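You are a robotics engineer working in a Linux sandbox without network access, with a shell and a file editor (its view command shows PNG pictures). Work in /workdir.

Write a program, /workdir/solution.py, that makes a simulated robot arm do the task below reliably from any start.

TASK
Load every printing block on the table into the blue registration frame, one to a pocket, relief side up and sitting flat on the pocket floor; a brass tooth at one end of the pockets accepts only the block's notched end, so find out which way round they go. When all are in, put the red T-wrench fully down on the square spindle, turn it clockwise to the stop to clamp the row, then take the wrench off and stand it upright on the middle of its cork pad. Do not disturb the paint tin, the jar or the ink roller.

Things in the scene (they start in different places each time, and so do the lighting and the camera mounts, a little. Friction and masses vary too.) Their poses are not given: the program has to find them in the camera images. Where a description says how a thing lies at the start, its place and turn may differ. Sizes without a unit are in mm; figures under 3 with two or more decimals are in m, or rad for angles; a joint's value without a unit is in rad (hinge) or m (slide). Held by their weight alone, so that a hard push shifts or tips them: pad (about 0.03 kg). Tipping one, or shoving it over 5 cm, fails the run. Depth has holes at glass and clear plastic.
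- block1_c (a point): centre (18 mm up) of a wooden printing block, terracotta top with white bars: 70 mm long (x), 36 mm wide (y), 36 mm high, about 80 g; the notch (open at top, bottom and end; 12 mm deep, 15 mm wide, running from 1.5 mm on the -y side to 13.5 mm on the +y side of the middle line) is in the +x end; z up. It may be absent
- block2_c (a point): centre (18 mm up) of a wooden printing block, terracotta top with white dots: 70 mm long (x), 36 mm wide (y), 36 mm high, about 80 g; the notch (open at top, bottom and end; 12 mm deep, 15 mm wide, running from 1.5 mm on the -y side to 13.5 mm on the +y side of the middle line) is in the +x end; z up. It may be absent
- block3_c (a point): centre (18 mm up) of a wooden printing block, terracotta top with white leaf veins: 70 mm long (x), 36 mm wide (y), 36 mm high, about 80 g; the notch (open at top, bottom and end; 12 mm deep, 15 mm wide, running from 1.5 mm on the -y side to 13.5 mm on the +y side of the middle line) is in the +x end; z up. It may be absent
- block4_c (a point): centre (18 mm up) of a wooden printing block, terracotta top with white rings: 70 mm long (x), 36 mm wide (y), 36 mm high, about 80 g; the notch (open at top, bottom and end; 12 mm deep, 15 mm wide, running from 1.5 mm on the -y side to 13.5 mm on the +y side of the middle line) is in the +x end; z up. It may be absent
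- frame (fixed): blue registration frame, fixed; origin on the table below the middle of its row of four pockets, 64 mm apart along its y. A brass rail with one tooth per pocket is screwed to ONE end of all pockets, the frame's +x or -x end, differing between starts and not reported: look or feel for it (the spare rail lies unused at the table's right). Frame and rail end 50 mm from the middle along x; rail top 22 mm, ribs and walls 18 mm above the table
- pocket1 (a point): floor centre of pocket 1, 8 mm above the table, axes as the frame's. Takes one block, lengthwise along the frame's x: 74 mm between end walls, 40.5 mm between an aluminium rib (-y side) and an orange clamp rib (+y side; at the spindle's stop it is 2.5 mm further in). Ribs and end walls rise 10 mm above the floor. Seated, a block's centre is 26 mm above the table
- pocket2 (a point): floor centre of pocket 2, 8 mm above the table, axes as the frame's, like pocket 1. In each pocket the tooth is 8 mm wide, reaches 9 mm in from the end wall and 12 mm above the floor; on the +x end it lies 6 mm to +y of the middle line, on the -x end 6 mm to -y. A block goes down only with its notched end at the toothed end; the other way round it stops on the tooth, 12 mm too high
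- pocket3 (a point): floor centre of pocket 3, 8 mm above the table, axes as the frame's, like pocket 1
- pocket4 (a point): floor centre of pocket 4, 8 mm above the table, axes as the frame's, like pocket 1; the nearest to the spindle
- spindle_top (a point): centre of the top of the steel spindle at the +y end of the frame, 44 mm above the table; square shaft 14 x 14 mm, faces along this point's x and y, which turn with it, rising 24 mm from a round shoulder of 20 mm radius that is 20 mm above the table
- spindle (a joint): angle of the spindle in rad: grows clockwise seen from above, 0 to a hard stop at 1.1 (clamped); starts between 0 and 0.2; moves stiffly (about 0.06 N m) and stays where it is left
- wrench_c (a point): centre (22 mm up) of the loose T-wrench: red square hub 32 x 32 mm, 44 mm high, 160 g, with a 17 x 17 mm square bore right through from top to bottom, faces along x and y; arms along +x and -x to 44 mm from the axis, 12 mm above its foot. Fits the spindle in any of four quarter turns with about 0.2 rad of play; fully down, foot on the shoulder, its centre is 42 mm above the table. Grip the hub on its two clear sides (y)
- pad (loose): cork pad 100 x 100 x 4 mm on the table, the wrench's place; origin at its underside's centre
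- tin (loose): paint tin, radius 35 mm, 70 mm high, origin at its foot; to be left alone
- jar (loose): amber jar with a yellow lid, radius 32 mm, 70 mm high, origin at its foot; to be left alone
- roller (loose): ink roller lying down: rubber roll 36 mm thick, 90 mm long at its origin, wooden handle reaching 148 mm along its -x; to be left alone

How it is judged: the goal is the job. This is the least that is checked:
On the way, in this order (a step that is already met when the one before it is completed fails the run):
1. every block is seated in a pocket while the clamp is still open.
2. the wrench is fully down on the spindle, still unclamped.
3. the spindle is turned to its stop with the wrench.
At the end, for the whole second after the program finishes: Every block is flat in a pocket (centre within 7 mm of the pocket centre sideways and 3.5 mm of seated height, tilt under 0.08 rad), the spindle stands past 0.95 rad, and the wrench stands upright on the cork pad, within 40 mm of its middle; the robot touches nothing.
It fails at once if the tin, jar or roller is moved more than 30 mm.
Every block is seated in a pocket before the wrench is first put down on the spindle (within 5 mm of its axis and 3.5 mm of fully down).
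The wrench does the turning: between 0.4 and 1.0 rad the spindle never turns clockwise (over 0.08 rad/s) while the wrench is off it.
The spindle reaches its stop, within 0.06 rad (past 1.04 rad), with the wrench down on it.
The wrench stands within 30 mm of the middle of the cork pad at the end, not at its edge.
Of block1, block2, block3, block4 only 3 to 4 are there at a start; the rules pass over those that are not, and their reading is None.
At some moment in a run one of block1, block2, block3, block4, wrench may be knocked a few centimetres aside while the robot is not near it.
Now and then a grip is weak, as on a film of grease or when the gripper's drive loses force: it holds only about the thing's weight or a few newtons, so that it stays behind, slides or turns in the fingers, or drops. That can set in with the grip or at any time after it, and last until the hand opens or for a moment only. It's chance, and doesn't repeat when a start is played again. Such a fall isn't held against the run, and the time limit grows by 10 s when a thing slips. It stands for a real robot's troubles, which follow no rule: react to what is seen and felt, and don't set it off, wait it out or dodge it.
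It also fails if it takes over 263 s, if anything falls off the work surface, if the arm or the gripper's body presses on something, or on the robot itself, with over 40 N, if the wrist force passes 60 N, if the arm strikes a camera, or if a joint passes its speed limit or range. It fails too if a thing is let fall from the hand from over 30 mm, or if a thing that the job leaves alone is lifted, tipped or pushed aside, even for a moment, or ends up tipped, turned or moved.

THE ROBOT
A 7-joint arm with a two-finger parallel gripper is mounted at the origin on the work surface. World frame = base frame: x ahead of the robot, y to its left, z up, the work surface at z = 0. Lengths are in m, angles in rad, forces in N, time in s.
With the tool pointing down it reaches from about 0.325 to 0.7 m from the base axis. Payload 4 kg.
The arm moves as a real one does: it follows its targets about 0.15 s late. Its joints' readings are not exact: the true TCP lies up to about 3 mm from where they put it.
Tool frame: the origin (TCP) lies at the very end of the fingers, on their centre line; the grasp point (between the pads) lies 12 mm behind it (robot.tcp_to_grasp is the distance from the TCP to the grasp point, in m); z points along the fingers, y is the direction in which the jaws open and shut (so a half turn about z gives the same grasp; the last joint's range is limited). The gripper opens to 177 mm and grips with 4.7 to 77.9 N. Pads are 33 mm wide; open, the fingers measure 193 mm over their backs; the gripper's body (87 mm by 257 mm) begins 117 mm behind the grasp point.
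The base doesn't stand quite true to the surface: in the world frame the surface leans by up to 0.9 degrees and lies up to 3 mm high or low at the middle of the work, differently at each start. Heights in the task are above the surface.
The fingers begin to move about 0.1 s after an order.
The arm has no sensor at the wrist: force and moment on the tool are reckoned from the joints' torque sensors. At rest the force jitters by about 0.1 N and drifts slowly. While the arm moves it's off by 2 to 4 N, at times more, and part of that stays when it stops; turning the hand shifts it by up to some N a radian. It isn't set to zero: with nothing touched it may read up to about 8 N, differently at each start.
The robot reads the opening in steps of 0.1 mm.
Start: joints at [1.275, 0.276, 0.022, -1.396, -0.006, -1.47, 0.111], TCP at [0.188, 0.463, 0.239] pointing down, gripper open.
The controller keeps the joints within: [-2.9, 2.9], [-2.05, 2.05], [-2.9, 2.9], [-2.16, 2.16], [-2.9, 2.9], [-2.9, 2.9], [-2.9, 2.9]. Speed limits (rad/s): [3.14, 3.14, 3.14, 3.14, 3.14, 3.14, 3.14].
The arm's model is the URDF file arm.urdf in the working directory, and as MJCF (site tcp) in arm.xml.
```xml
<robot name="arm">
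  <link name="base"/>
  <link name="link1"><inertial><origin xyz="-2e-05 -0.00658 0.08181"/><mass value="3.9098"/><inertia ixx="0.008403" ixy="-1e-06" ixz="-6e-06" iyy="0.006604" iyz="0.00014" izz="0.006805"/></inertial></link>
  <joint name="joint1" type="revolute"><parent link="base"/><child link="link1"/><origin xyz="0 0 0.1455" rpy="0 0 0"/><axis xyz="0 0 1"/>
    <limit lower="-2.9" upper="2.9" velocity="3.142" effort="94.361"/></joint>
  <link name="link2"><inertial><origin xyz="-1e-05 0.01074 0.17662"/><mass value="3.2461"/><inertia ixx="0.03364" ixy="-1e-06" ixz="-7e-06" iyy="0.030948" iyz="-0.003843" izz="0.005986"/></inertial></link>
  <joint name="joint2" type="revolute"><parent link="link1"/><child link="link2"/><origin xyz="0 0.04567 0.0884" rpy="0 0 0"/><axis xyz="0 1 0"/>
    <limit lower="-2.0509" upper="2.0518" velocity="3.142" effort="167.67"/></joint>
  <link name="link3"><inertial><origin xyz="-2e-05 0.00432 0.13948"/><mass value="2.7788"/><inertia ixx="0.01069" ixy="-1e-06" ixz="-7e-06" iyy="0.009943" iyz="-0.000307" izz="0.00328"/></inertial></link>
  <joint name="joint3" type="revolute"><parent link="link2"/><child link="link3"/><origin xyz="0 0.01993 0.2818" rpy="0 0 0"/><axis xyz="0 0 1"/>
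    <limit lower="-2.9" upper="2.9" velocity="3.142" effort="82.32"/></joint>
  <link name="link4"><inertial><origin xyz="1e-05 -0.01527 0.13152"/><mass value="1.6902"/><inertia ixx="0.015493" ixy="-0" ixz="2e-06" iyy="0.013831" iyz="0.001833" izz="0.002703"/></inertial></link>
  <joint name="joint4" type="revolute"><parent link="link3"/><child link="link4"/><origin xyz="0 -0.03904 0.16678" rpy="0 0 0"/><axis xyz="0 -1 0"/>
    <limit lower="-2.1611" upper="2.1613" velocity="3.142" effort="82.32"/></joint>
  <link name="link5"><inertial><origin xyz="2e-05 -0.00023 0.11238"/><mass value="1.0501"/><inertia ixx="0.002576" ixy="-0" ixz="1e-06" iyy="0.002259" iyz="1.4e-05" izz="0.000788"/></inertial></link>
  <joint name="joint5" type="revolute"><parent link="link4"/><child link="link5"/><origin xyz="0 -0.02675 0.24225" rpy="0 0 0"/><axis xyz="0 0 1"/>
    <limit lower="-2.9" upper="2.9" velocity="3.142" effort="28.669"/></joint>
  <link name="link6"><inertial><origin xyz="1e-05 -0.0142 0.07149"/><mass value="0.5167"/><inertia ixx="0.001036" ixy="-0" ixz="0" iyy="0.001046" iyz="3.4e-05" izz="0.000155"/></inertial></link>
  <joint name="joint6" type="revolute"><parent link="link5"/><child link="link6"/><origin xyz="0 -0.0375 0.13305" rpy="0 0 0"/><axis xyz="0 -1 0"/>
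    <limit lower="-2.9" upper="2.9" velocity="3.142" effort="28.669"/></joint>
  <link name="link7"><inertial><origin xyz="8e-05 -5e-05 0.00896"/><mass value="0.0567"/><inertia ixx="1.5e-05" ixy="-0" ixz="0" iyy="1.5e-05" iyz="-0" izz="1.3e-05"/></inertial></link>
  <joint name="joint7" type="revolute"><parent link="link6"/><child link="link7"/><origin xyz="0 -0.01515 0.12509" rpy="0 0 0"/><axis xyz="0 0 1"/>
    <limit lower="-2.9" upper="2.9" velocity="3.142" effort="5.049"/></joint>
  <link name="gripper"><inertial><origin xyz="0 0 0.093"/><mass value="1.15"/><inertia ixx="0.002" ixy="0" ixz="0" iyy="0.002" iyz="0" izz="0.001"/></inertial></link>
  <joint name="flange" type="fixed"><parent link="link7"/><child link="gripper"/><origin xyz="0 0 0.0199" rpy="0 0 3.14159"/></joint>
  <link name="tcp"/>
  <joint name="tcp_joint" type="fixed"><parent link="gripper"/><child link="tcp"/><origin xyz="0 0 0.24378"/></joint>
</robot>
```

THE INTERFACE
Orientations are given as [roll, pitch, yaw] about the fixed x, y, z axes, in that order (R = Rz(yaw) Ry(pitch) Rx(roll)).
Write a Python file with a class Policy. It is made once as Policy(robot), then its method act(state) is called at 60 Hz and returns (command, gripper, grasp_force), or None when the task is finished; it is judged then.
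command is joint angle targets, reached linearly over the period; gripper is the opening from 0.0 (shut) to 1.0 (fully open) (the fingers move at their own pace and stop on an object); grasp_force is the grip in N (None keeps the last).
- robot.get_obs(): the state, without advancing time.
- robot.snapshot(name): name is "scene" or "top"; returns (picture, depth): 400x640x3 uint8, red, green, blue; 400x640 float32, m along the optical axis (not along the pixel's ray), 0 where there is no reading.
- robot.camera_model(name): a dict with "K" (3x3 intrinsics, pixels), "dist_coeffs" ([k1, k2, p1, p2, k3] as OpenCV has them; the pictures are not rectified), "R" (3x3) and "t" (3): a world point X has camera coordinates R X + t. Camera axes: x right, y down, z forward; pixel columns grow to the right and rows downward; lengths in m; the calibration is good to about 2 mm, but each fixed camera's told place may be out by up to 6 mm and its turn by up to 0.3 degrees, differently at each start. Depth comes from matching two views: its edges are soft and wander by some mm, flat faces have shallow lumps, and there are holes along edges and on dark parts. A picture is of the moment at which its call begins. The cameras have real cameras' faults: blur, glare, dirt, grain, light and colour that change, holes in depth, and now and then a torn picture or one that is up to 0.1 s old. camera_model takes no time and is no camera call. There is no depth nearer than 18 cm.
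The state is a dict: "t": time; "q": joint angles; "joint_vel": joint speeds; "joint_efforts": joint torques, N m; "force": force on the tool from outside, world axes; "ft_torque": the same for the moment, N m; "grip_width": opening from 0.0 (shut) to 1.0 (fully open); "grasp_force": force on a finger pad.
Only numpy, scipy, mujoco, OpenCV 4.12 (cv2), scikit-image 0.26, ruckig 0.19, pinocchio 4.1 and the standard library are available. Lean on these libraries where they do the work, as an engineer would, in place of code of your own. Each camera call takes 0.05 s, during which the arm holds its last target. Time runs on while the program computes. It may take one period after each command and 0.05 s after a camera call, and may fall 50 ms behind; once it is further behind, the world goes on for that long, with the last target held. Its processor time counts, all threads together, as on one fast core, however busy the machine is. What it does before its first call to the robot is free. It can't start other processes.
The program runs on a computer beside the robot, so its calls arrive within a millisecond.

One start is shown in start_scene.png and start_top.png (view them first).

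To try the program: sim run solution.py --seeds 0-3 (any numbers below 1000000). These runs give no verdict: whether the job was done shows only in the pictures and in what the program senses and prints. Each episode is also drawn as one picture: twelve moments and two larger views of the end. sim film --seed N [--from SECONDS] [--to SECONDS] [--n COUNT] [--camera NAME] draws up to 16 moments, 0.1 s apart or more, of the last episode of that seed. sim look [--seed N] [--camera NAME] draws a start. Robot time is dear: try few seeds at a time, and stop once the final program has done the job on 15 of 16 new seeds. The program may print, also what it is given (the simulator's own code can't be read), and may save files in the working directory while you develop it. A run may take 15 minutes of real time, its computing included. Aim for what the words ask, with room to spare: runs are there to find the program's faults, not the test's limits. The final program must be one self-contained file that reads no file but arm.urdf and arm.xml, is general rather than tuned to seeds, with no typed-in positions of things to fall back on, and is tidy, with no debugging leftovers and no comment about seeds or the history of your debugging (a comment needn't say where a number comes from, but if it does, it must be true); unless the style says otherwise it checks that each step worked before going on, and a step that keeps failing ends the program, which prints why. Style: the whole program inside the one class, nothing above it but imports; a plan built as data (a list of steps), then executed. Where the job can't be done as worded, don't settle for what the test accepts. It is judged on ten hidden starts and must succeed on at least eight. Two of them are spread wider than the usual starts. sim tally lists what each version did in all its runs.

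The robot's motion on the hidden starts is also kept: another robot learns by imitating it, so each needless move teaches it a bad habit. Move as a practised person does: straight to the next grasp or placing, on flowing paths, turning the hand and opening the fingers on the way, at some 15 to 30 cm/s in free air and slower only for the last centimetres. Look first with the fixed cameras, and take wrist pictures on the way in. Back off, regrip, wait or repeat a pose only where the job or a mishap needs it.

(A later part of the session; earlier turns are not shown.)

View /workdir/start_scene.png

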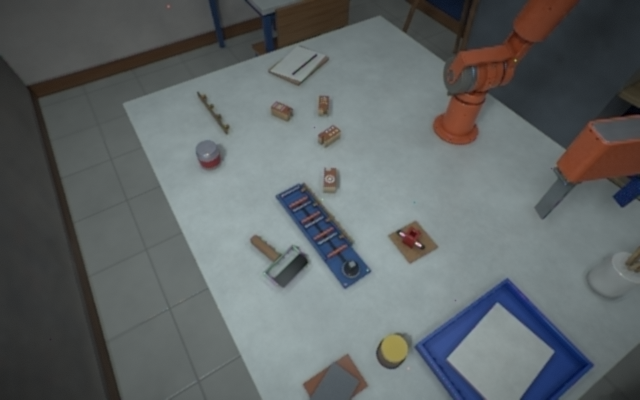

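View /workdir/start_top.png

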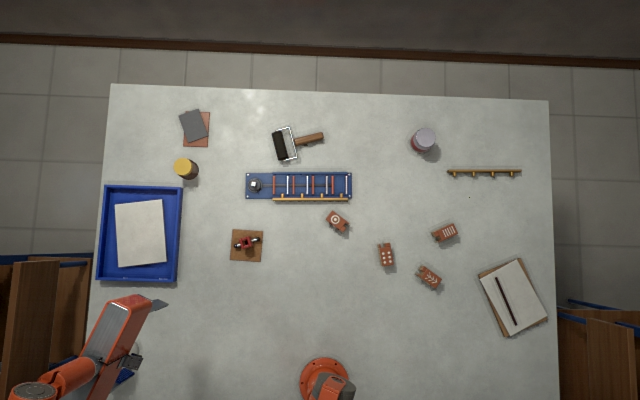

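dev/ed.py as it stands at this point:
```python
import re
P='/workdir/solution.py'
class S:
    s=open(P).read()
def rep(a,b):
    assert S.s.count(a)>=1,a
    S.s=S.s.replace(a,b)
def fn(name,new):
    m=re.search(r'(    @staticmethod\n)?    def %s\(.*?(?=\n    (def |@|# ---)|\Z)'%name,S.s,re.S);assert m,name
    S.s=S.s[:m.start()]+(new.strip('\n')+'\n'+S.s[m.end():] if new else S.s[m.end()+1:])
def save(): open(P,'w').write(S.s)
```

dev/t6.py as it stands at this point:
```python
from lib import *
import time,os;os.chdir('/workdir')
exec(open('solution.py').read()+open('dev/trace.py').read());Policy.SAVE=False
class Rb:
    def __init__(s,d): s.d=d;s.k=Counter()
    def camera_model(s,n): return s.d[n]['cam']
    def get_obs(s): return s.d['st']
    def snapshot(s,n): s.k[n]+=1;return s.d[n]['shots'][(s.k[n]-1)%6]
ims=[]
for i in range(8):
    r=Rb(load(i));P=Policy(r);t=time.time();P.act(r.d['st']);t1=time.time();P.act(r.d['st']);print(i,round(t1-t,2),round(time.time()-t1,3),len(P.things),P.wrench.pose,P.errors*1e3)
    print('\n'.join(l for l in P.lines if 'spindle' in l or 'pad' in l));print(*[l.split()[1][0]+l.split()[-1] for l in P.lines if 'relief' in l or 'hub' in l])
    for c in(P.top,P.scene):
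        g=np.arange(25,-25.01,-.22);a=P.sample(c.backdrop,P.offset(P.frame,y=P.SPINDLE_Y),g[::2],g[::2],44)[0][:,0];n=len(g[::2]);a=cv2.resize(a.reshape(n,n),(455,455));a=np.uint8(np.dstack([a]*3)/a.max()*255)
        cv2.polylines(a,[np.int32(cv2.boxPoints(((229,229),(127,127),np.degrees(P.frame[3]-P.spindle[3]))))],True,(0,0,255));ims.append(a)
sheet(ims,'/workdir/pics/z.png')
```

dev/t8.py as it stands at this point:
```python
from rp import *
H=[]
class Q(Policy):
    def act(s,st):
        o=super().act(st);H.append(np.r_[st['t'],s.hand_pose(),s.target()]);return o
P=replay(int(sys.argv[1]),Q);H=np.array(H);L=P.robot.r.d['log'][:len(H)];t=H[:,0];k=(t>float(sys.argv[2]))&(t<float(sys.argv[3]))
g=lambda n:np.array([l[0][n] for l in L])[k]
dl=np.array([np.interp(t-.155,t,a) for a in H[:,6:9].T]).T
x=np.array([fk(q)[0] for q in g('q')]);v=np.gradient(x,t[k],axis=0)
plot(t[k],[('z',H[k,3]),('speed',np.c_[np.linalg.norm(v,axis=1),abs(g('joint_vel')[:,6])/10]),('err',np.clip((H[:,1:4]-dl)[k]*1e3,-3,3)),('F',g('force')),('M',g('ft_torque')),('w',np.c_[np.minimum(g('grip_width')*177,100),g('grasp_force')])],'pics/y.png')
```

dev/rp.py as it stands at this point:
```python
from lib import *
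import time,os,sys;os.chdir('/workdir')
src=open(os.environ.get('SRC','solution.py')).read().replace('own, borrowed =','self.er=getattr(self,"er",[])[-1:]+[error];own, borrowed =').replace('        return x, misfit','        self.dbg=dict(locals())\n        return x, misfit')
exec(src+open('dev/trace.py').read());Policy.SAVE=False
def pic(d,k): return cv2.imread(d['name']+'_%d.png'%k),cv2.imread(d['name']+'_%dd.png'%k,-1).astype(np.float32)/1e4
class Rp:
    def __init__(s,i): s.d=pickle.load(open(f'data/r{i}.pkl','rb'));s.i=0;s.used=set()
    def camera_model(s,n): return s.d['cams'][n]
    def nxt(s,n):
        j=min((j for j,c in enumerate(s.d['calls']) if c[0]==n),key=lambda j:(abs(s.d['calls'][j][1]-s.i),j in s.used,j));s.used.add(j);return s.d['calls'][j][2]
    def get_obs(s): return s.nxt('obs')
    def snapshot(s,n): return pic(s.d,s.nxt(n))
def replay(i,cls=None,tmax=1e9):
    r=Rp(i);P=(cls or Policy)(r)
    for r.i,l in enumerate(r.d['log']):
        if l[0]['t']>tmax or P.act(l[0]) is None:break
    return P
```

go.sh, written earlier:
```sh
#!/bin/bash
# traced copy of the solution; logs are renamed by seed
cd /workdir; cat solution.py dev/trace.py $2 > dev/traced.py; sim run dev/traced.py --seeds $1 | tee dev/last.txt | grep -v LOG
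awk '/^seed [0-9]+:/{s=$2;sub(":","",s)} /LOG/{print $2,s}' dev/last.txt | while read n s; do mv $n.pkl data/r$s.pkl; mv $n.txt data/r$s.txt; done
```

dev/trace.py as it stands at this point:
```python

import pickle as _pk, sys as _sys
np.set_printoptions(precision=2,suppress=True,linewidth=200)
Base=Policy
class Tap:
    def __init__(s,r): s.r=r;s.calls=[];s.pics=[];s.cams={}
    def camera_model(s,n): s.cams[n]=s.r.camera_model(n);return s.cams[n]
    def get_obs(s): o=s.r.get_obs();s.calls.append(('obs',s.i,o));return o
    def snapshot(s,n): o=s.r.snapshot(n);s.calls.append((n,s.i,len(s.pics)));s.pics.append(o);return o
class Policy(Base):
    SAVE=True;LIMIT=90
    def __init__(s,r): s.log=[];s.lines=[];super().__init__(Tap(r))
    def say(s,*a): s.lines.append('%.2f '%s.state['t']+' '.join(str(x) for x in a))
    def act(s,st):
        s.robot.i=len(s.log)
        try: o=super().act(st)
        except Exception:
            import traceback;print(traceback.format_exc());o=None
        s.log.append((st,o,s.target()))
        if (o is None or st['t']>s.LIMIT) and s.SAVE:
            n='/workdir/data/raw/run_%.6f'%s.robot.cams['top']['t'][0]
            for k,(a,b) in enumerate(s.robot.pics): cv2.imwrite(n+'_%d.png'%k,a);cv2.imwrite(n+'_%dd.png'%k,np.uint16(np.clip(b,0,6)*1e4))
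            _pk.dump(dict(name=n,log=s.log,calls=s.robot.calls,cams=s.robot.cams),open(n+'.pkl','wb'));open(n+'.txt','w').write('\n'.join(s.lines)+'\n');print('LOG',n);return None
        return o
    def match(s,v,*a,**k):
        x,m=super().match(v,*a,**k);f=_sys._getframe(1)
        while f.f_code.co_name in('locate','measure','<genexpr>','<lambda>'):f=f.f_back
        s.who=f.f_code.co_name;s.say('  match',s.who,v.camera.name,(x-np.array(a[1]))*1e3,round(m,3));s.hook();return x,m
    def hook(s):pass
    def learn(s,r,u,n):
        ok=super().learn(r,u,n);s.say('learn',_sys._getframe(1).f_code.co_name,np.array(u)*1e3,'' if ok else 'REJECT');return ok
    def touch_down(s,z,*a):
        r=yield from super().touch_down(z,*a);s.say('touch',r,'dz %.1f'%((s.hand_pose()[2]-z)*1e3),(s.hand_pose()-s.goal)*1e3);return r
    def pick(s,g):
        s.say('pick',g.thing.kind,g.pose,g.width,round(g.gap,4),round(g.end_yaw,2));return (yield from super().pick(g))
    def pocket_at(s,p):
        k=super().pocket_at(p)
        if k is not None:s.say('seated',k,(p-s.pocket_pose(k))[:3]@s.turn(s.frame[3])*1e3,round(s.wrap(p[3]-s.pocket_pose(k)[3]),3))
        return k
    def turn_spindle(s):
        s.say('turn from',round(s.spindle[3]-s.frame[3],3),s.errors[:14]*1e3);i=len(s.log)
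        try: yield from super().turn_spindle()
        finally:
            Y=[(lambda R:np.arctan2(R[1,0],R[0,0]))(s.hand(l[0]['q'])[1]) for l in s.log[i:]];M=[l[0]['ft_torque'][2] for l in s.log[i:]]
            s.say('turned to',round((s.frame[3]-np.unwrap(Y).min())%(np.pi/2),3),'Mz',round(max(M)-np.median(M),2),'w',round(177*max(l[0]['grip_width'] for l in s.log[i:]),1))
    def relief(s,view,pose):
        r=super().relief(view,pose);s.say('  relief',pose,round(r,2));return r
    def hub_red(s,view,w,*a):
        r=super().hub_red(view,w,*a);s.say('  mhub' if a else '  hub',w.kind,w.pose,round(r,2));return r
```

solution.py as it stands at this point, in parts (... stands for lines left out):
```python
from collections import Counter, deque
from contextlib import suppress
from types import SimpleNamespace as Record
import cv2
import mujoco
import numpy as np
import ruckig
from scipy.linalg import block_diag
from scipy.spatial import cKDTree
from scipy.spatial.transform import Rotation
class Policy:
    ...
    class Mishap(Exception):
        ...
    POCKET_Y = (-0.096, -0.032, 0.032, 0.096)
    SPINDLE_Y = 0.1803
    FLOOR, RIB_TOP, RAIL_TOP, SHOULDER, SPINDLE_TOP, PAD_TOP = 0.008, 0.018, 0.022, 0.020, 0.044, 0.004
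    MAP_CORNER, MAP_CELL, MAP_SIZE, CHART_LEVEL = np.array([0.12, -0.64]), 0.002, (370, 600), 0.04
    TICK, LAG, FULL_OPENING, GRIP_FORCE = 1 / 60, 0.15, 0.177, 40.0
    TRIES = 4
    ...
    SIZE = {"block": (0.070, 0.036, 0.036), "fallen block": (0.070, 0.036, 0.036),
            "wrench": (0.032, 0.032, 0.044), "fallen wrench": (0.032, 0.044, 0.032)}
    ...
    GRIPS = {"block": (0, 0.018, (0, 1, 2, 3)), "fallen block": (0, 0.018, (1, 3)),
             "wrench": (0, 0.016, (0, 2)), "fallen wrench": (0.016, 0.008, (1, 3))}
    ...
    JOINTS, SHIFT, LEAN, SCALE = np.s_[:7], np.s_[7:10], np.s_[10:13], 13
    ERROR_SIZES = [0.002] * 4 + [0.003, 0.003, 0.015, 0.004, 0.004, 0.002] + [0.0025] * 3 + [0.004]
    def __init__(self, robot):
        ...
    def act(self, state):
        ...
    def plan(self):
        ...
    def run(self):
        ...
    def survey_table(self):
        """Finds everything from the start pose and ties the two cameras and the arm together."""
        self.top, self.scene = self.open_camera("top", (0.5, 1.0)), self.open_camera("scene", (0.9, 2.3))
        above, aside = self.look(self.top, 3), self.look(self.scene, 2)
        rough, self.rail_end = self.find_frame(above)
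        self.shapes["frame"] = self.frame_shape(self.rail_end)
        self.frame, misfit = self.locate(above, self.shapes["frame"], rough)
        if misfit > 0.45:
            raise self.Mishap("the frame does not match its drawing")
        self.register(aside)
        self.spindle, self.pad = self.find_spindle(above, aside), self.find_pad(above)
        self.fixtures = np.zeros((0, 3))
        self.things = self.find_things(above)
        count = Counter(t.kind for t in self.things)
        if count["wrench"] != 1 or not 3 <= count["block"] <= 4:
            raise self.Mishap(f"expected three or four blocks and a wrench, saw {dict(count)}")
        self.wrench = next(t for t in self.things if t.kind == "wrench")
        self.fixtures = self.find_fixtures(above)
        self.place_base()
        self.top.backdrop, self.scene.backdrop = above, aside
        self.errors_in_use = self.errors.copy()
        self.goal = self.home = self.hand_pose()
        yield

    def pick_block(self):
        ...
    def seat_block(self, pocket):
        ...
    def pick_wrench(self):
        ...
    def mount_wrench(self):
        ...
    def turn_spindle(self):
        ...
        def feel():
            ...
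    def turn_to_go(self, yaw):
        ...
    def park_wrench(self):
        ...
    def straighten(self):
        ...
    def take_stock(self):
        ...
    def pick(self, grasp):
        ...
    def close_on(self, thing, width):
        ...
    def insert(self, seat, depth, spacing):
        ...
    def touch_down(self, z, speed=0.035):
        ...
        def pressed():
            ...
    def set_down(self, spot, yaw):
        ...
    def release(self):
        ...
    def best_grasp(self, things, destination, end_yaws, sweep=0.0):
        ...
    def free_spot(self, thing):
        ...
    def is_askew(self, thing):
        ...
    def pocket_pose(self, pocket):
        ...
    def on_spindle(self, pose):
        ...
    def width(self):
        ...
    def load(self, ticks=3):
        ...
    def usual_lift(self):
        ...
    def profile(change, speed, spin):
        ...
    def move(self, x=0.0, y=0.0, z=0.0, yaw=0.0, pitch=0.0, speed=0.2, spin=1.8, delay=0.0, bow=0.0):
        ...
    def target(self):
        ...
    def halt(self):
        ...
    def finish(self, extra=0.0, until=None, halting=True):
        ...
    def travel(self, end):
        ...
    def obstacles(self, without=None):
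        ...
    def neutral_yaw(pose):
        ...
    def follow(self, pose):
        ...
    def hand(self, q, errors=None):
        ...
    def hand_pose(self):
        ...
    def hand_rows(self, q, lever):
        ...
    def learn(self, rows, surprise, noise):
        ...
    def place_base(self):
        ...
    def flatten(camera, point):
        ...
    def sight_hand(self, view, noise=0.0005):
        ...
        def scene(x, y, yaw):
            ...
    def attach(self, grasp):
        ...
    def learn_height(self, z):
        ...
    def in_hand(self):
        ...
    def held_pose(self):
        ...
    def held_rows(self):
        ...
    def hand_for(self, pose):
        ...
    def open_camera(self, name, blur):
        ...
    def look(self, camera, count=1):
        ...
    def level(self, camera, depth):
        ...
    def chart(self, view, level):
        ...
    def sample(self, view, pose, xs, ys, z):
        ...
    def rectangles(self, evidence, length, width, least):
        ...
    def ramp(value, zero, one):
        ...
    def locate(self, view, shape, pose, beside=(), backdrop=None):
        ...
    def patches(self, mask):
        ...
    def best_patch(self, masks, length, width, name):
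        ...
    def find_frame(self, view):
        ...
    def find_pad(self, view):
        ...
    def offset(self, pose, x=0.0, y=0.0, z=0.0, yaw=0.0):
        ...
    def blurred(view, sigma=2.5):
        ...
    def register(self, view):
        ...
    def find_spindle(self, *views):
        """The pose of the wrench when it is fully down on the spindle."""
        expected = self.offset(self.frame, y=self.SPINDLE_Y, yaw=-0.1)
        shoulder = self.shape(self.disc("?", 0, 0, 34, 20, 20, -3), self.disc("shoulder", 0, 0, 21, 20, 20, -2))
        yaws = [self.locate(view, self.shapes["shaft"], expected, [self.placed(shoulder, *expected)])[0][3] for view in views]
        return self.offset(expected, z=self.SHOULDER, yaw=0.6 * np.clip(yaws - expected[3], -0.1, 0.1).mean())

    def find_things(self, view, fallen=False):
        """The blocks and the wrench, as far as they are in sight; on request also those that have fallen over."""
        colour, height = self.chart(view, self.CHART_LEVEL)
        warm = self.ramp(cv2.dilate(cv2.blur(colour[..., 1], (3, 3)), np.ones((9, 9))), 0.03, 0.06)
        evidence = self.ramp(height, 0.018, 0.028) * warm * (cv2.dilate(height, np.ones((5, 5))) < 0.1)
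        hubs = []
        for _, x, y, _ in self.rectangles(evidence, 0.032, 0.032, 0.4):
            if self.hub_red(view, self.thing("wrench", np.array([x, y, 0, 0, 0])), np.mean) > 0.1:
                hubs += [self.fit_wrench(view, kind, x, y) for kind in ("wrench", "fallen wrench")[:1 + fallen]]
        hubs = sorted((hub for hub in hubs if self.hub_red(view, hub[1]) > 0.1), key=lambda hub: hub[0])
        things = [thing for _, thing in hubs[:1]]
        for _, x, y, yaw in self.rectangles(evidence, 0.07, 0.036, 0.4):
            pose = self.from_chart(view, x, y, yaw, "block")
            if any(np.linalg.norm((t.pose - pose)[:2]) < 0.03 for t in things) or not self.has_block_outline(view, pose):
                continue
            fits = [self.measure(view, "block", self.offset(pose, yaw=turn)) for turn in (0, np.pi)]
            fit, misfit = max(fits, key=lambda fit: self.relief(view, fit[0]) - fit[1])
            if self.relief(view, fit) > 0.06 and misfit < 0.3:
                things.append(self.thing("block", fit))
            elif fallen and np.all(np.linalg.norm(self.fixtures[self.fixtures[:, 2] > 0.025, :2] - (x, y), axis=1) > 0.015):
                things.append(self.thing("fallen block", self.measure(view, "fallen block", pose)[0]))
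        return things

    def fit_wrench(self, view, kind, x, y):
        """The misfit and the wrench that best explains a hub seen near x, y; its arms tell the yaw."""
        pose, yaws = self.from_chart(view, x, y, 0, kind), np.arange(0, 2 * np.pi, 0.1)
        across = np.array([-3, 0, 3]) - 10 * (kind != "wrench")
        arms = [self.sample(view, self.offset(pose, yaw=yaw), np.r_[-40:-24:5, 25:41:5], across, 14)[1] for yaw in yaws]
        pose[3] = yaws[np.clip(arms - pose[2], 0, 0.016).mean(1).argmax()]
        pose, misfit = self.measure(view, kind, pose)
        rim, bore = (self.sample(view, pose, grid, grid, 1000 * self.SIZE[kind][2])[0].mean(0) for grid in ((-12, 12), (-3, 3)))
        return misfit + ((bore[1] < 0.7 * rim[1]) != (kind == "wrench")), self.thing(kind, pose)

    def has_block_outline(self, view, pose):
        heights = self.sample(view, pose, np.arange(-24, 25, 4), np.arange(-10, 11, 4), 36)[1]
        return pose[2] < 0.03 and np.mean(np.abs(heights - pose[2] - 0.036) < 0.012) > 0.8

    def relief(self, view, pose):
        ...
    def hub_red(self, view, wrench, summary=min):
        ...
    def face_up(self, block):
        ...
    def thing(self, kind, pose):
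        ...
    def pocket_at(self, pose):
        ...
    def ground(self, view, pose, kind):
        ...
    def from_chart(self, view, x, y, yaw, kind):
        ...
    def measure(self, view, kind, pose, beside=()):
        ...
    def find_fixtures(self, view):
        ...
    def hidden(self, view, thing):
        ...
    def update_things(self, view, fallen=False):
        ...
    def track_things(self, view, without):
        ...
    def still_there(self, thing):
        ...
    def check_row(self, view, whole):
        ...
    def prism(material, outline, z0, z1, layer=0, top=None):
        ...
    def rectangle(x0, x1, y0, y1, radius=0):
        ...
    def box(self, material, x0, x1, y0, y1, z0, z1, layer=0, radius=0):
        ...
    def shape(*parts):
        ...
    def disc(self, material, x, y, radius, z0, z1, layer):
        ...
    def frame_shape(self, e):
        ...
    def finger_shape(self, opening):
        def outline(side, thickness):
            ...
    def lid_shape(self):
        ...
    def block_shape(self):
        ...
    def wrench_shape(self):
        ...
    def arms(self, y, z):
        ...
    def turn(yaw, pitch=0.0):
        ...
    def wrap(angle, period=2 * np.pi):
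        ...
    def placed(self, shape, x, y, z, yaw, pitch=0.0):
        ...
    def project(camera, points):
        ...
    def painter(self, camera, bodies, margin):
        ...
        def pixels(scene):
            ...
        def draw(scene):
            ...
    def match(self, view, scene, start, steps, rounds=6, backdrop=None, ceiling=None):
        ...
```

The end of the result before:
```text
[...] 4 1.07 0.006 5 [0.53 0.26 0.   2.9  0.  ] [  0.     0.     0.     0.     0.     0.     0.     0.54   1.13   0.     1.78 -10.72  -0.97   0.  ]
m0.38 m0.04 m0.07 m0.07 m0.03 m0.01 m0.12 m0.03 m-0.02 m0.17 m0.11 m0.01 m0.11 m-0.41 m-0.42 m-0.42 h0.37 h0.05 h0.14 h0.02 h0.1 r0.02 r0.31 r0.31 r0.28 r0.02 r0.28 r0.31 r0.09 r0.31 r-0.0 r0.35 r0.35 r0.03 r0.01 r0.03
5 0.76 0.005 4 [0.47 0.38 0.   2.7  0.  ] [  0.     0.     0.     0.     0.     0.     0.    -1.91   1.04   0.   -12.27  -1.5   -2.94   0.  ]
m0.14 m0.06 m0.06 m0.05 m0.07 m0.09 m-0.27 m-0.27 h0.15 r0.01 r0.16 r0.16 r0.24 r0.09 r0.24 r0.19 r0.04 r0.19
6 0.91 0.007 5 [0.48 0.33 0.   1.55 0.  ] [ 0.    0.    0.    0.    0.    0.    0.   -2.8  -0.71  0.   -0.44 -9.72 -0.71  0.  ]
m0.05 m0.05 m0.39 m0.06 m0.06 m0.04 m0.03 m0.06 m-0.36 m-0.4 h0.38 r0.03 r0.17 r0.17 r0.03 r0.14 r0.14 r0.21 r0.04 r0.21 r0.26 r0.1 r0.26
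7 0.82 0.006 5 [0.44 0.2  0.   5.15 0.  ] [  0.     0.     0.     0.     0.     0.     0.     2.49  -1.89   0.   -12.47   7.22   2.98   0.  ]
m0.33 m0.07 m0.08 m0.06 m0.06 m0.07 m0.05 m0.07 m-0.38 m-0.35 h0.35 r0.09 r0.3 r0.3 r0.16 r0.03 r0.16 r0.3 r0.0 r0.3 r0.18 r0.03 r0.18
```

```bash
cd /workdir/dev; python3 - <<'E'
from ed import *
fn('find_things','''
    def find_things(self, view, fallen=False):
        """The blocks and the wrench, as far as they are in sight; on request also those that have fallen over."""
        colour, height = self.chart(view, self.CHART_LEVEL)
        warm = self.ramp(cv2.dilate(cv2.blur(colour[..., 1], (3, 3)), np.ones((9, 9))), 0.03, 0.06)
        evidence = self.ramp(height, 0.018, 0.028) * warm * (cv2.dilate(height, np.ones((5, 5))) < 0.1)
        things, blank = [], []
        for _, x, y, yaw in self.rectangles(evidence, 0.07, 0.036, 0.4):
            pose = self.from_chart(view, x, y, yaw, "block")
            if not self.has_block_outline(view, pose) or not self.is_apart(pose, things):
                continue
            fits = [self.measure(view, "block", self.offset(pose, yaw=turn)) for turn in (0, np.pi)]
            fit, misfit = max(fits, key=lambda fit: self.relief(view, fit[0]) - fit[1])
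            if self.relief(view, fit) > 0.06 and misfit < 0.3:
                things.append(self.thing("block", fit))
                cell = (fit[:2] - self.MAP_CORNER) / self.MAP_CELL
                cv2.fillConvexPoly(evidence, np.int32(cv2.boxPoints((cell[::-1], (25, 42), -np.degrees(fit[3])))), 0)
            else:
                blank.append(pose)
        hubs = [self.fit_wrench(view, kind, x, y) for _, x, y, _ in self.rectangles(evidence, 0.032, 0.032, 0.35)
                for kind in ("wrench", "fallen wrench")[:1 + fallen]]
        hubs = sorted((hub for hub in hubs if self.is_red(view, hub[1])), key=lambda hub: hub[0])
        things += [wrench for _, wrench in hubs[:1]]
        tall = self.fixtures[self.fixtures[:, 2] > 0.025, :2]
        for pose in blank if fallen else ():
            if self.is_apart(pose, things) and np.all(np.linalg.norm(tall - pose[:2], axis=1) > 0.015):
                things.append(self.thing("fallen block", self.measure(view, "fallen block", pose)[0]))
        return things

    @staticmethod
    def is_apart(pose, things):
        return all(np.linalg.norm((thing.pose - pose)[:2]) > 0.03 for thing in things)
''')
fn('hub_red','''
    def is_red(self, view, wrench):
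        """Whether all four sides of the hub's top are red."""
        along, top = np.arange(-10, 11, 4), 1000 * self.SIZE[wrench.kind][2]
        bright, red, yellow = np.transpose([self.sample(view, wrench.pose, *grid, top)[0].mean(0)
                                            for s in (-12, 12) for grid in ((along, [s]), ([s], along))])
        return np.min(red / (bright + 0.15)) > 0.17 and red.sum() > yellow.sum()
''')
save()
t=open('trace.py').read();t=t[:t.index('    def hub_red')]+'''    def fit_wrench(s,view,*a):
        r=super().fit_wrench(view,*a);s.say('  hub',r[1].kind,r[1].pose,str(round(r[0],2))+'R'*int(s.is_red(view,r[1])));return r
    def update_things(s,*a,**k):
        r=super().update_things(*a,**k);s.say('update',r,[(t.kind,t.pose[:4].round(3).tolist(),t.pocket,t.lost) for t in s.things]);return r
'''
open('trace.py','w').write(t)
E
OMP_NUM_THREADS=1 python3 t6.py | grep -v match | cut -c1-200; cd ..
cat > dev/sh.sh <<'E'
for i in $*; do echo == $i; grep -v -e find_ -e relief -e hub -e fit_wr -e track -e 'match check' -e 'learn sight.*] $' -e 'learn learn' -e attach -e register /workdir/data/r$i.txt; done
E
dev/go.sh 4-8; sh dev/sh.sh 4 5 6 7 8 | grep -e == -e touch -e turn -e 'learn' -e update
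```

```text
0 0.91 0.007 5 [0.51 0.24 0.   1.87 0.  ] [  0.     0.     0.     0.     0.     0.     0.     6.99   1.98   0.   -10.65  -2.57   0.43   0.  ]
r0.25 r0.01 r0.25 r0.01 r0.37 r0.37 r0.25 r0.04 r0.25 r0.34 r0.15 r0.34 h0.09R h0.42 h1.37 h1.73 h1.2 h1.55
1 0.92 0.006 5 [0.3  0.34 0.   5.91 0.  ] [  0.     0.     0.     0.     0.     0.     0.    -3.19   2.75   0.    -3.56 -12.39   1.04   0.  ]
r-0.01 r0.37 r0.37 r0.03 r0.21 r0.21 r0.09 r0.34 r0.34 r0.29 r0.01 r0.29 r0.02 r0.02 r0.02 h0.04R h1.48 h0.39 h1.33 h1.44 h1.61 h1.52
2 0.83 0.005 4 [0.39 0.28 0.   1.51 0.  ] [  0.     0.     0.     0.     0.     0.     0.     3.45  -4.5    0.   -13.98   4.52   2.38   0.  ]
r0.22 r0.02 r0.22 r0.01 r0.23 r0.23 r0.26 r0.04 r0.26 h0.07R h0.4 h1.47 h1.25 h1.49 h0.61
3 1.09 0.006 5 [0.45 0.32 0.   0.65 0.  ] [ 0.    0.    0.    0.    0.    0.    0.   -0.88 -3.45  0.   -1.91 15.3  -0.48  0.  ]
r0.27 r0.02 r0.27 r0.1 r0.35 r0.35 r0.37 r0.02 r0.37 r0.18 r0.03 r0.18 r0.03 r0.04 r0.04 h0.02R h1.63 h0.45 h1.43 h1.36 h0.45 h1.41
4 1.08 0.006 5 [0.53 0.26 0.   2.9  0.  ] [  0.     0.     0.     0.     0.     0.     0.     0.54   1.13   0.     1.78 -10.72  -0.97   0.  ]
r0.02 r0.31 r0.31 r0.28 r0.02 r0.28 r0.31 r0.09 r0.31 r-0.0 r0.35 r0.35 r0.03 r0.01 r0.03 h0.04R h0.37 h1.41R h0.38 h1.56 h1.53 h1.26 h1.53
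5 0.8 0.005 4 [0.47 0.38 0.   2.7  0.  ] [  0.     0.     0.     0.     0.     0.     0.    -1.91   1.04   0.   -12.27  -1.5   -2.94   0.  ]
r0.01 r0.16 r0.16 r0.24 r0.09 r0.24 r0.19 r0.04 r0.19 h0.07R h0.41 h1.51 h1.15
6 0.88 0.007 5 [0.48 0.33 0.   1.55 0.  ] [ 0.    0.    0.    0.    0.    0.    0.   -2.8  -0.71  0.   -0.44 -9.72 -0.71  0.  ]
r0.03 r0.17 r0.17 r0.03 r0.14 r0.14 r0.21 r0.04 r0.21 r0.26 r0.1 r0.26 h0.05R h1.65 h1.23 h1.48
7 0.8 0.006 5 [0.44 0.2  0.   5.15 0.  ] [  0.     0.     0.     0.     0.     0.     0.     2.49  -1.89   0.   -12.47   7.22   2.98   0.  ]
r0.09 r0.3 r0.3 r0.16 r0.03 r0.16 r0.3 r0.0 r0.3 r0.18 r0.03 r0.18 h0.04R h0.77 h1.48 h1.16
seed 4: ran (59.93 s, 2.65 s of it while the program computed)
  peaks (forces smoothed over 0.04 s; joint_speed as a share of its limit): {'wrist_N': 16.73, 'joint_speed': 0.69}
  printed:
    12.3 s, seat_block: the block slipped out of the fingers
    41.1 s, mount_wrench: the wrench slides in the fingers
    Done: the blocks are clamped and the wrench is on its pad.
seed 5: ran (40.94 s, 1.68 s of it while the program computed)
  peaks (forces smoothed over 0.04 s; joint_speed as a share of its limit): {'wrist_N': 18.27, 'joint_speed': 0.64}
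  printed:
    24.2 s, mount_wrench: the wrench slipped out of the fingers
    Done: the blocks are clamped and the wrench is on its pad.
seed 6: ran (41.01 s, 1.21 s of it while the program computed)
  peaks (forces smoothed over 0.04 s; joint_speed as a share of its limit): {'wrist_N': 16.69, 'joint_speed': 0.73}
  printed:
    Done: the blocks are clamped and the wrench is on its pad.
seed 7: ran (43.71 s, 1.14 s of it while the program computed)
  peaks (forces smoothed over 0.04 s; joint_speed as a share of its limit): {'wrist_N': 21.1, 'joint_speed': 0.69}
  printed:
    Done: the blocks are clamped and the wrench is on its pad.
seed 8: ran (42.44 s, 1.64 s of it while the program computed)
  peaks (forces smoothed over 0.04 s; joint_speed as a share of its limit): {'wrist_N': 17.72, 'joint_speed': 0.65}
  printed:
    Done: the blocks are clamped and the wrench is on its pad.
seed 4 drawn, picture: /workdir/pics/film_22_4.png
seed 5 drawn, picture: /workdir/pics/film_22_5.png
seed 6 drawn, picture: /workdir/pics/film_22_6.png
seed 7 drawn, picture: /workdir/pics/film_22_7.png
seed 8 drawn, picture: /workdir/pics/film_22_8.png
5 run
== 4
8.88 touch True dz 0.4 [ 0.16 -0.06 -0.05  0.42 -0.51]
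11.81 learn check_row [0.34 1.15] 
14.62 update True [('block', [0.529, -0.419, 0.0, 6.055], None, False), ('block', [0.554, -0.301, 0.0, 2.836], None, False), ('block', [0.444, -0.165, 0.0, 0.544], None, False), ('block', [0.661, 0.068, 0.008, 3.26], 3, False), ('wrench', [0.53, 0.255, 0.004, 6.05], None, False)]
21.31 touch True dz 0.0 [ 0.29  0.16 -0.    0.13 -0.84]
23.89 learn check_row [ 0.04 -0.28] 
27.77 touch True dz 0.5 [-0.15 -0.12 -0.08 -1.45  0.69]
30.69 learn check_row [ 0.37 -0.85] 
34.67 touch True dz 0.2 [ 0.04  0.17 -0.01  0.92 -0.98]
37.71 learn check_row [ 0.58 -0.41] 
41.08 touch False dz -4.7 [ 0.1   0.67 -0.16  0.56 -0.72]
43.42 touch False dz -4.8 [ 0.07  0.08  0.01 -0.03 -0.15]
46.04 update True [('block', [0.683, -0.123, 0.008, 3.251], 0, False), ('block', [0.668, 0.005, 0.008, 3.251], 2, False), ('block', [0.675, -0.061, 0.008, 3.27], 1, False), ('block', [0.661, 0.068, 0.008, 3.262], 3, False), ('wrench', [0.512, 0.236, 0.004, 0.015], None, False)]
52.21 touch True dz 0.1 [-0.27 -0.    0.01  0.02 -0.19]
52.21 turn from -0.113 [ -2.07   1.53   0.05  -1.46   0.47   1.36   9.89  -4.56   0.88  -2.29   2.62 -10.16  -4.12  -3.35]
54.94 turned to 1.496 Mz 0.7 w 31.8
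56.98 touch True dz -0.1 [ 0.55 -0.26 -0.08 -0.81 -0.45]
== 5
7.76 touch True dz 0.5 [ 0.25 -0.21 -0.07  6.02 -0.48]
10.62 learn check_row [0.67 0.1 ] 
14.07 touch True dz 0.2 [ 0.31  0.11  0.02  0.27 -0.9 ]
16.44 learn check_row [1.85 0.34] 
20.26 touch True dz 0.1 [ 0.05  0.05 -0.06  1.2  -0.27]
23.64 learn check_row [-0.1   1.63] 
26.34 update True [('block', [0.665, -0.027, 0.008, 0.162], 1, False), ('block', [0.673, -0.088, 0.008, 0.161], 0, False), ('block', [0.654, 0.036, 0.008, 0.171], 2, False), ('wrench', [0.466, 0.374, 0.004, 2.696], None, False)]
33.00 touch True dz -0.0 [ 0.14 -0.28 -0.03 -0.63 -0.37]
33.00 turn from -0.125 [ -1.39   0.48  -0.57  -1.26   2.37   1.28   9.72  -1.     1.4   -0.45 -12.23  -1.63  -4.84  -3.79]
35.73 turned to 1.504 Mz 0.59 w 31.8
38.05 touch True dz -0.1 [-0.04  0.13 -0.01 -0.66 -0.09]
== 6
7.79 touch True dz 0.5 [ 0.28 -0.09 -0.01 -0.05 -0.78]
10.76 learn check_row [1.14 0.  ] 
14.34 touch True dz 0.4 [ 0.24  0.19 -0.1   2.7   0.2 ]
17.12 learn check_row [0.17 0.06] 
20.93 touch True dz 0.1 [ 0.32  0.35  0.02  0.61 -0.63]
23.66 learn check_row [0.46 1.2 ] 
27.14 touch True dz 0.0 [ 0.15 -0.1  -0.05  0.06  0.15]
30.16 learn check_row [ 0.13 -0.01] 
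33.33 touch True dz -0.2 [ 0.15 -0.21 -0.1  -0.15  0.01]
33.33 turn from -0.16 [  0.06   0.16  -0.06  -1.38   1.63   1.33  10.3   -1.96  -3.09  -0.89  -1.76 -10.21   0.87   0.36]
36.02 turned to 1.492 Mz 0.74 w 31.8
38.14 touch True dz -0.1 [ 0.62 -0.2  -0.08 -0.48 -1.08]
== 7
7.94 touch True dz 0.2 [ 0.23 -0.11 -0.05 -0.3   0.85]
11.03 learn check_row [-0.07  0.15] 
14.62 touch True dz -0.2 [ 0.09 -0.21 -0.05 -0.81  0.53]
17.69 learn check_row [-0.17 -0.14] 
21.96 touch True dz -0.0 [ 0.04 -0.01 -0.09  0.43 -0.66]
25.09 learn check_row [-0.17  0.76] 
29.61 touch True dz -0.1 [ 0.04 -0.24 -0.05 -0.06  0.79]
32.49 learn check_row [-0.17 -0.17] 
35.84 touch True dz 0.1 [ 0.06 -0.06 -0.04 -0.2  -0.39]
35.84 turn from -0.134 [ -0.38   0.58  -0.54  -2.09   0.63  -1.07  11.59  -0.35  -1.89  -0.01 -11.9    7.     2.06  -1.75]
38.56 turned to 1.493 Mz 0.47 w 31.8
40.84 touch True dz -0.1 [ 0.42  0.09 -0.02 -0.49 -0.7 ]
== 8
7.62 touch True dz 0.1 [ 0.28 -0.19 -0.   -0.19 -0.87]
10.58 learn check_row [ 0.78 -0.03] 
14.00 touch True dz 0.2 [ 0.14  0.05 -0.01  0.07 -0.02]
17.13 learn check_row [ 0.33 -0.02] 
20.93 touch True dz 0.1 [ 0.03 -0.    0.03  0.05 -0.  ]
20.95 update True [('block', [0.578, -0.355, 0.0, 2.605], None, False), ('block', [0.624, -0.087, 0.008, -0.246], 1, False), ('block', [0.656, 0.037, 0.008, -0.233], 3, False), ('block', [0.64, -0.025, 0.008, -6.535], 2, False), ('wrench', [0.512, 0.31, 0.004, 5.724], None, False)]
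23.75 learn check_row [ 1.82 -0.15] 
27.70 touch True dz -0.1 [ 0.19  0.3  -0.05  0.41  0.04]
31.00 learn check_row [0.67 1.16] 
34.42 touch True dz -0.2 [ 0.06  0.05 -0.05  0.17 -1.41]
34.42 turn from -0.06 [-0.88 -0.12 -0.99 -2.29  1.25  0.5  11.25  0.79 -2.53  0.42  1.79 -5.11 -2.54  0.03]
37.20 turned to 1.498 Mz 0.91 w 31.8
39.57 touch True dz -0.1 [ 0.16  0.17 -0.04 -0.86  0.26]
```

View /workdir/pics/film_22_4.png

```bash
cd /workdir/dev; cp ../solution.py v3.py; OMP_NUM_THREADS=1 python3 t8.py 4 28 60; cat > t12.py <<'E'
from rp import *
class Q(Policy):
    def release(s):
        s.held.thing.info=None
        if s.held.thing.pocket is not None:I[s.held.thing.pocket]=(s.held.width,round(s.held.pose[3],1),round(s.held.end_yaw,1),s.held.pose[:2])
        yield from super().release()
    def learn(s,r,u,n):
        f=sys._getframe(1)
        if f.f_code.co_name=='check_row':
            r2=np.pad(r,((0,0),(0,len(s.errors)-r.shape[1])));print(seed,s.rail_end,I[f.f_locals['block'].pocket],u@s.turn(s.frame[3])[:2,:2]*1e3,np.sqrt(np.diag(r2@s.covariance@r2.T))*1e3)
        return super().learn(r,u,n)
    def turn_spindle(s):
        g=Base.turn_spindle(s)
        for _ in g: l=dict(g.gi_frame.f_locals);yield
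        T=l['turning'];p=T[-6:,1].mean();print('  stop',T[-1,0].round(3),[(p-a[np.argsort(abs(a[:,0]+.02))[:5],1].mean()).round(2) for a in(T,np.array(l['readings']))])
for seed in(4,5,6,7,8):I={};replay(seed,Q)
E
OMP_NUM_THREADS=1 python3 t12.py; grep -h still_there ../data/r[4-8].txt; grep -h 'match sight_hand' ../data/r[458].txt
```

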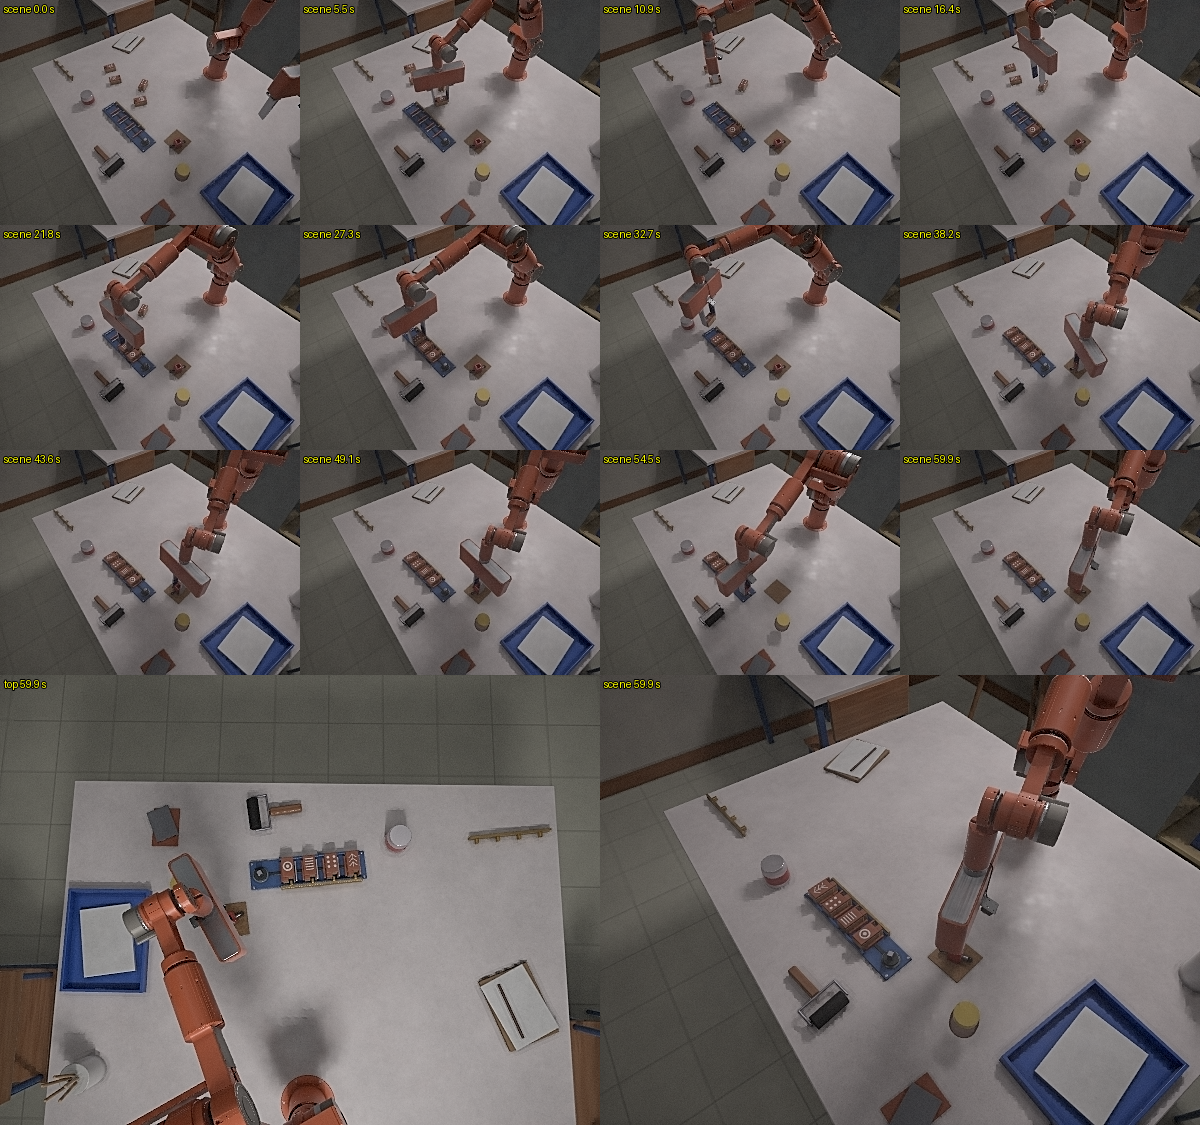

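```text
12.3 s, seat_block: the block slipped out of the fingers
41.1 s, mount_wrench: the wrench slides in the fingers
Done: the blocks are clamped and the wrench is on its pad.
4 -1 (0.07, np.float64(1.2), np.float64(-1.5), array([ 0.53, -0.07])) [0.5  1.09] [1.11 1.96]
12.3 s, seat_block: the block slipped out of the fingers
4 -1 (0.036, np.float64(-0.3), np.float64(0.1), array([ 0.55, -0.3 ])) [ 0.02 -0.28] [0.61 0.38]
4 -1 (0.07, np.float64(-1.0), np.float64(1.7), array([ 0.44, -0.16])) [ 0.25 -0.87] [0.5  0.83]
4 -1 (0.07, np.float64(1.3), np.float64(-1.5), array([ 0.53, -0.42])) [ 0.56 -0.49] [0.36 1.  ]
41.1 s, mount_wrench: the wrench slides in the fingers
  stop 0.115 [np.float64(0.77), np.float64(0.89)]
Done: the blocks are clamped and the wrench is on its pad.
5 1 (0.036, np.float64(1.7), np.float64(0.2), array([ 0.47, -0.08])) [0.67 0.03] [1.69 0.94]
5 1 (0.036, np.float64(-0.5), np.float64(0.2), array([ 0.51, -0.3 ])) [1.88 0.07] [0.64 0.42]
5 1 (0.07, np.float64(1.2), np.float64(-1.4), array([ 0.62, -0.24])) [0.23 1.65] [0.55 0.93]
24.2 s, mount_wrench: the wrench slipped out of the fingers
  stop 0.123 [np.float64(0.79), np.float64(0.73)]
Done: the blocks are clamped and the wrench is on its pad.
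6 1 (0.036, np.float64(1.9), np.float64(-0.1), array([0.47, 0.02])) [1.14 0.1 ] [1.71 1.13]
6 1 (0.07, np.float64(0.5), np.float64(-1.7), array([ 0.46, -0.22])) [0.17 0.11] [0.55 1.13]
6 1 (0.036, np.float64(-2.3), np.float64(-0.1), array([ 0.56, -0.26])) [0.37 1.24] [0.77 0.26]
6 1 (0.07, np.float64(-0.5), np.float64(1.5), array([ 0.62, -0.31])) [0.14 0.01] [0.27 0.8 ]
  stop 0.111 [np.float64(0.81), np.float64(0.6)]
Done: the blocks are clamped and the wrench is on its pad.
7 -1 (0.07, np.float64(-0.6), np.float64(1.4), array([ 0.47, -0.05])) [-0.13  0.14] [0.97 1.79]
7 -1 (0.07, np.float64(0.5), np.float64(1.4), array([ 0.58, -0.32])) [-0.15 -0.16] [0.45 0.69]
7 -1 (0.07, np.float64(1.7), np.float64(-1.7), array([ 0.38, -0.29])) [-0.27  0.8 ] [0.37 1.  ]
7 -1 (0.07, np.float64(-2.4), np.float64(1.4), array([ 0.52, -0.45])) [-0.14 -0.19] [0.38 1.01]
  stop 0.112 [np.float64(0.71), np.float64(0.64)]
Done: the blocks are clamped and the wrench is on its pad.
8 1 (0.036, np.float64(-0.0), np.float64(-0.2), array([ 0.47, -0.03])) [0.92 0.14] [0.69 1.11]
8 1 (0.07, np.float64(-0.3), np.float64(-1.8), array([ 0.39, -0.25])) [0.3  0.04] [1.17 0.98]
8 1 (0.036, np.float64(-2.8), np.float64(-0.2), array([ 0.36, -0.37])) [1.89 0.29] [0.87 0.4 ]
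8 1 (0.07, np.float64(1.0), np.float64(-1.8), array([ 0.58, -0.36])) [0.36 1.21] [0.31 0.93]
  stop 0.118 [np.float64(0.79), np.float64(0.95)]
Done: the blocks are clamped and the wrench is on its pad.
3.79   match still_there scene [  1.5    0.13 -33.99] 0.041
10.96   match still_there scene [-0.28 -2.73 96.77] 0.053
17.01   match still_there scene [ 2.81 -2.44  8.14] 0.088
23.04   match still_there scene [ 3.29  1.77 29.26] 0.037
29.84   match still_there scene [ 0.85 -2.08 55.46] 0.039
36.79   match still_there scene [ 2.55  1.98 21.45] 0.054
48.21   match still_there scene [-0.32  2.91 84.16] 0.032
3.33   match still_there scene [  0.71   0.09 -10.31] 0.024
9.78   match still_there scene [  0.13  -2.09 -32.56] 0.035
15.59   match still_there scene [  2.03  -0.59 -22.91] 0.044
22.73   match still_there scene [  2.    -0.3  -28.07] 0.039
28.67   match still_there scene [-0.22  0.26 -1.19] 0.045
39.13   match still_there scene [ 0.08 -2.63 47.56] 0.031
3.14   match still_there scene [3.29 0.8  6.24] 0.049
9.93   match still_there scene [  0.64   2.11 -42.23] 0.015
16.27   match still_there scene [1.74 1.63 9.65] 0.037
22.82   match still_there scene [  -0.6    -1.2  -121.53] 0.159
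29.24   match still_there scene [  1.74  -1.02 -38.2 ] 0.092
39.23   match still_there scene [ 4.9   2.05 -4.66] 0.06
3.27   match still_there scene [  0.18  -0.66 -20.97] 0.022
10.18   match still_there scene [ 0.53  1.35 28.08] 0.18
16.86   match still_there scene [-2.19 -2.42 16.99] 0.028
24.24   match still_there scene [  1.6    1.8  -27.41] 0.028
31.57   match still_there scene [ -0.95  -0.08 -41.68] 0.028
41.92   match still_there scene [ 0.43  1.04 28.89] 0.022
3.38   match still_there scene [  0.66   0.11 -12.65] 0.033
9.68   match still_there scene [ 1.11  3.86 77.64] 0.366
9.68   match still_there scene [ 4.2   3.85 59.61] 0.264
16.28   match still_there scene [  1.04   3.4  -30.28] 0.087
22.88   match still_there scene [  0.64  -0.33 -11.5 ] 0.025
30.03   match still_there scene [   5.77    9.45 -182.53] 0.045
30.03   match still_there scene [  3.     3.6  -12.24] 0.044
40.65   match still_there scene [   2.7     1.04 -101.06] 0.059
4.14   match sight_hand top [-5.75 -1.62 -8.66] 0.326
4.14   match sight_hand top [ -0.24   0.7  -10.07] 0.089
5.16   match sight_hand top [-0.85 -0.16 -5.06] 0.063
7.71   match sight_hand top [-0.17 -1.75 -1.43] 0.104
8.89   match sight_hand top [ 0.33 -0.58 -0.47] 0.114
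11.81   match sight_hand top [-0.28  0.7   2.95] 0.02
17.84   match sight_hand top [-0.12  0.08  1.75] 0.017
20.18   match sight_hand top [ 0.29 -0.48  0.05] 0.077
21.32   match sight_hand top [ 0.13 -0.52  0.55] 0.067
23.89   match sight_hand top [ 0.33 -0.39 -4.1 ] 0.058
26.64   match sight_hand top [-0.24 -0.46  1.52] 0.073
27.79   match sight_hand top [-0.19 -0.36  1.59] 0.134
30.69   match sight_hand top [-0.1   0.15 -1.53] 0.101
33.52   match sight_hand top [0.08 0.05 0.64] 0.06
34.69   match sight_hand top [-0.03 -0.03  0.64] 0.057
37.71   match sight_hand top [0.13 0.23 1.21] 0.043
39.24   match sight_hand top [ 0.52 -0.24 -5.73] 0.176
43.44   match sight_hand top [-0.42 -0.02  5.63] 0.039
49.12   match sight_hand top [-0.39 -0.15  4.69] 0.06
50.67   match sight_hand top [ 0.37 -0.16 -3.81] 0.174
56.99   match sight_hand top [-0.22 -0.47 -4.93] 0.115
3.67   match sight_hand top [  0.1    0.07 -16.81] 0.227
3.67   match sight_hand top [0.23 0.11 1.11] 0.029
4.69   match sight_hand top [-0.17 -0.14 -5.28] 0.031
6.62   match sight_hand top [-0.12 -1.05 -3.91] 0.065
7.78   match sight_hand top [-0.21 -0.01 -2.5 ] 0.084
10.62   match sight_hand top [ 0.05  0.7  -1.71] 0.026
12.93   match sight_hand top [ 0.11  0.02 -0.62] 0.051
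14.09   match sight_hand top [ 0.19 -0.01 -1.54] 0.059
16.44   match sight_hand top [-0.86 -0.41  7.78] 0.046
19.11   match sight_hand top [-0.06  0.05  1.58] 0.028
20.27   match sight_hand top [-0.12  0.08  0.66] 0.029
23.64   match sight_hand top [-0.2  -1.3   2.91] 0.086
29.58   match sight_hand top [-0.06 -0.21  3.72] 0.099
31.45   match sight_hand top [ 0.21 -1.12 -3.35] 0.214
38.07   match sight_hand top [-0.16 -0.3   0.67] 0.124
3.75   match sight_hand top [  1.58  -2.88 -16.35] 0.049
3.75   match sight_hand top [0.05 0.38 1.38] 0.037
4.77   match sight_hand top [-0.07 -0.45 -4.2 ] 0.034
6.48   match sight_hand top [ 0.33 -0.18 -0.39] 0.056
7.63   match sight_hand top [ 0.4  -0.57 -4.91] 0.074
10.58   match sight_hand top [ 0.2   0.59 -0.56] 0.034
12.92   match sight_hand top [0.59 0.56 1.56] 0.055
14.02   match sight_hand top [0.46 0.37 1.56] 0.065
17.13   match sight_hand top [ 0.31  0.84 -0.35] 0.042
19.80   match sight_hand top [-0.18  0.47  1.94] 0.182
20.95   match sight_hand top [-0.1   0.26 -0.76] 0.235
23.75   match sight_hand top [ 0.94  0.39 -6.77] 0.459
26.57   match sight_hand top [ 0.35  0.34 -0.17] 0.025
27.72   match sight_hand top [0.3  0.24 0.71] 0.022
31.00   match sight_hand top [-0.07  0.31 -1.11] 0.065
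32.88   match sight_hand top [-0.14 -0.39 -3.34] 0.234
39.58   match sight_hand top [-0.17  0.37  0.08] 0.033
```

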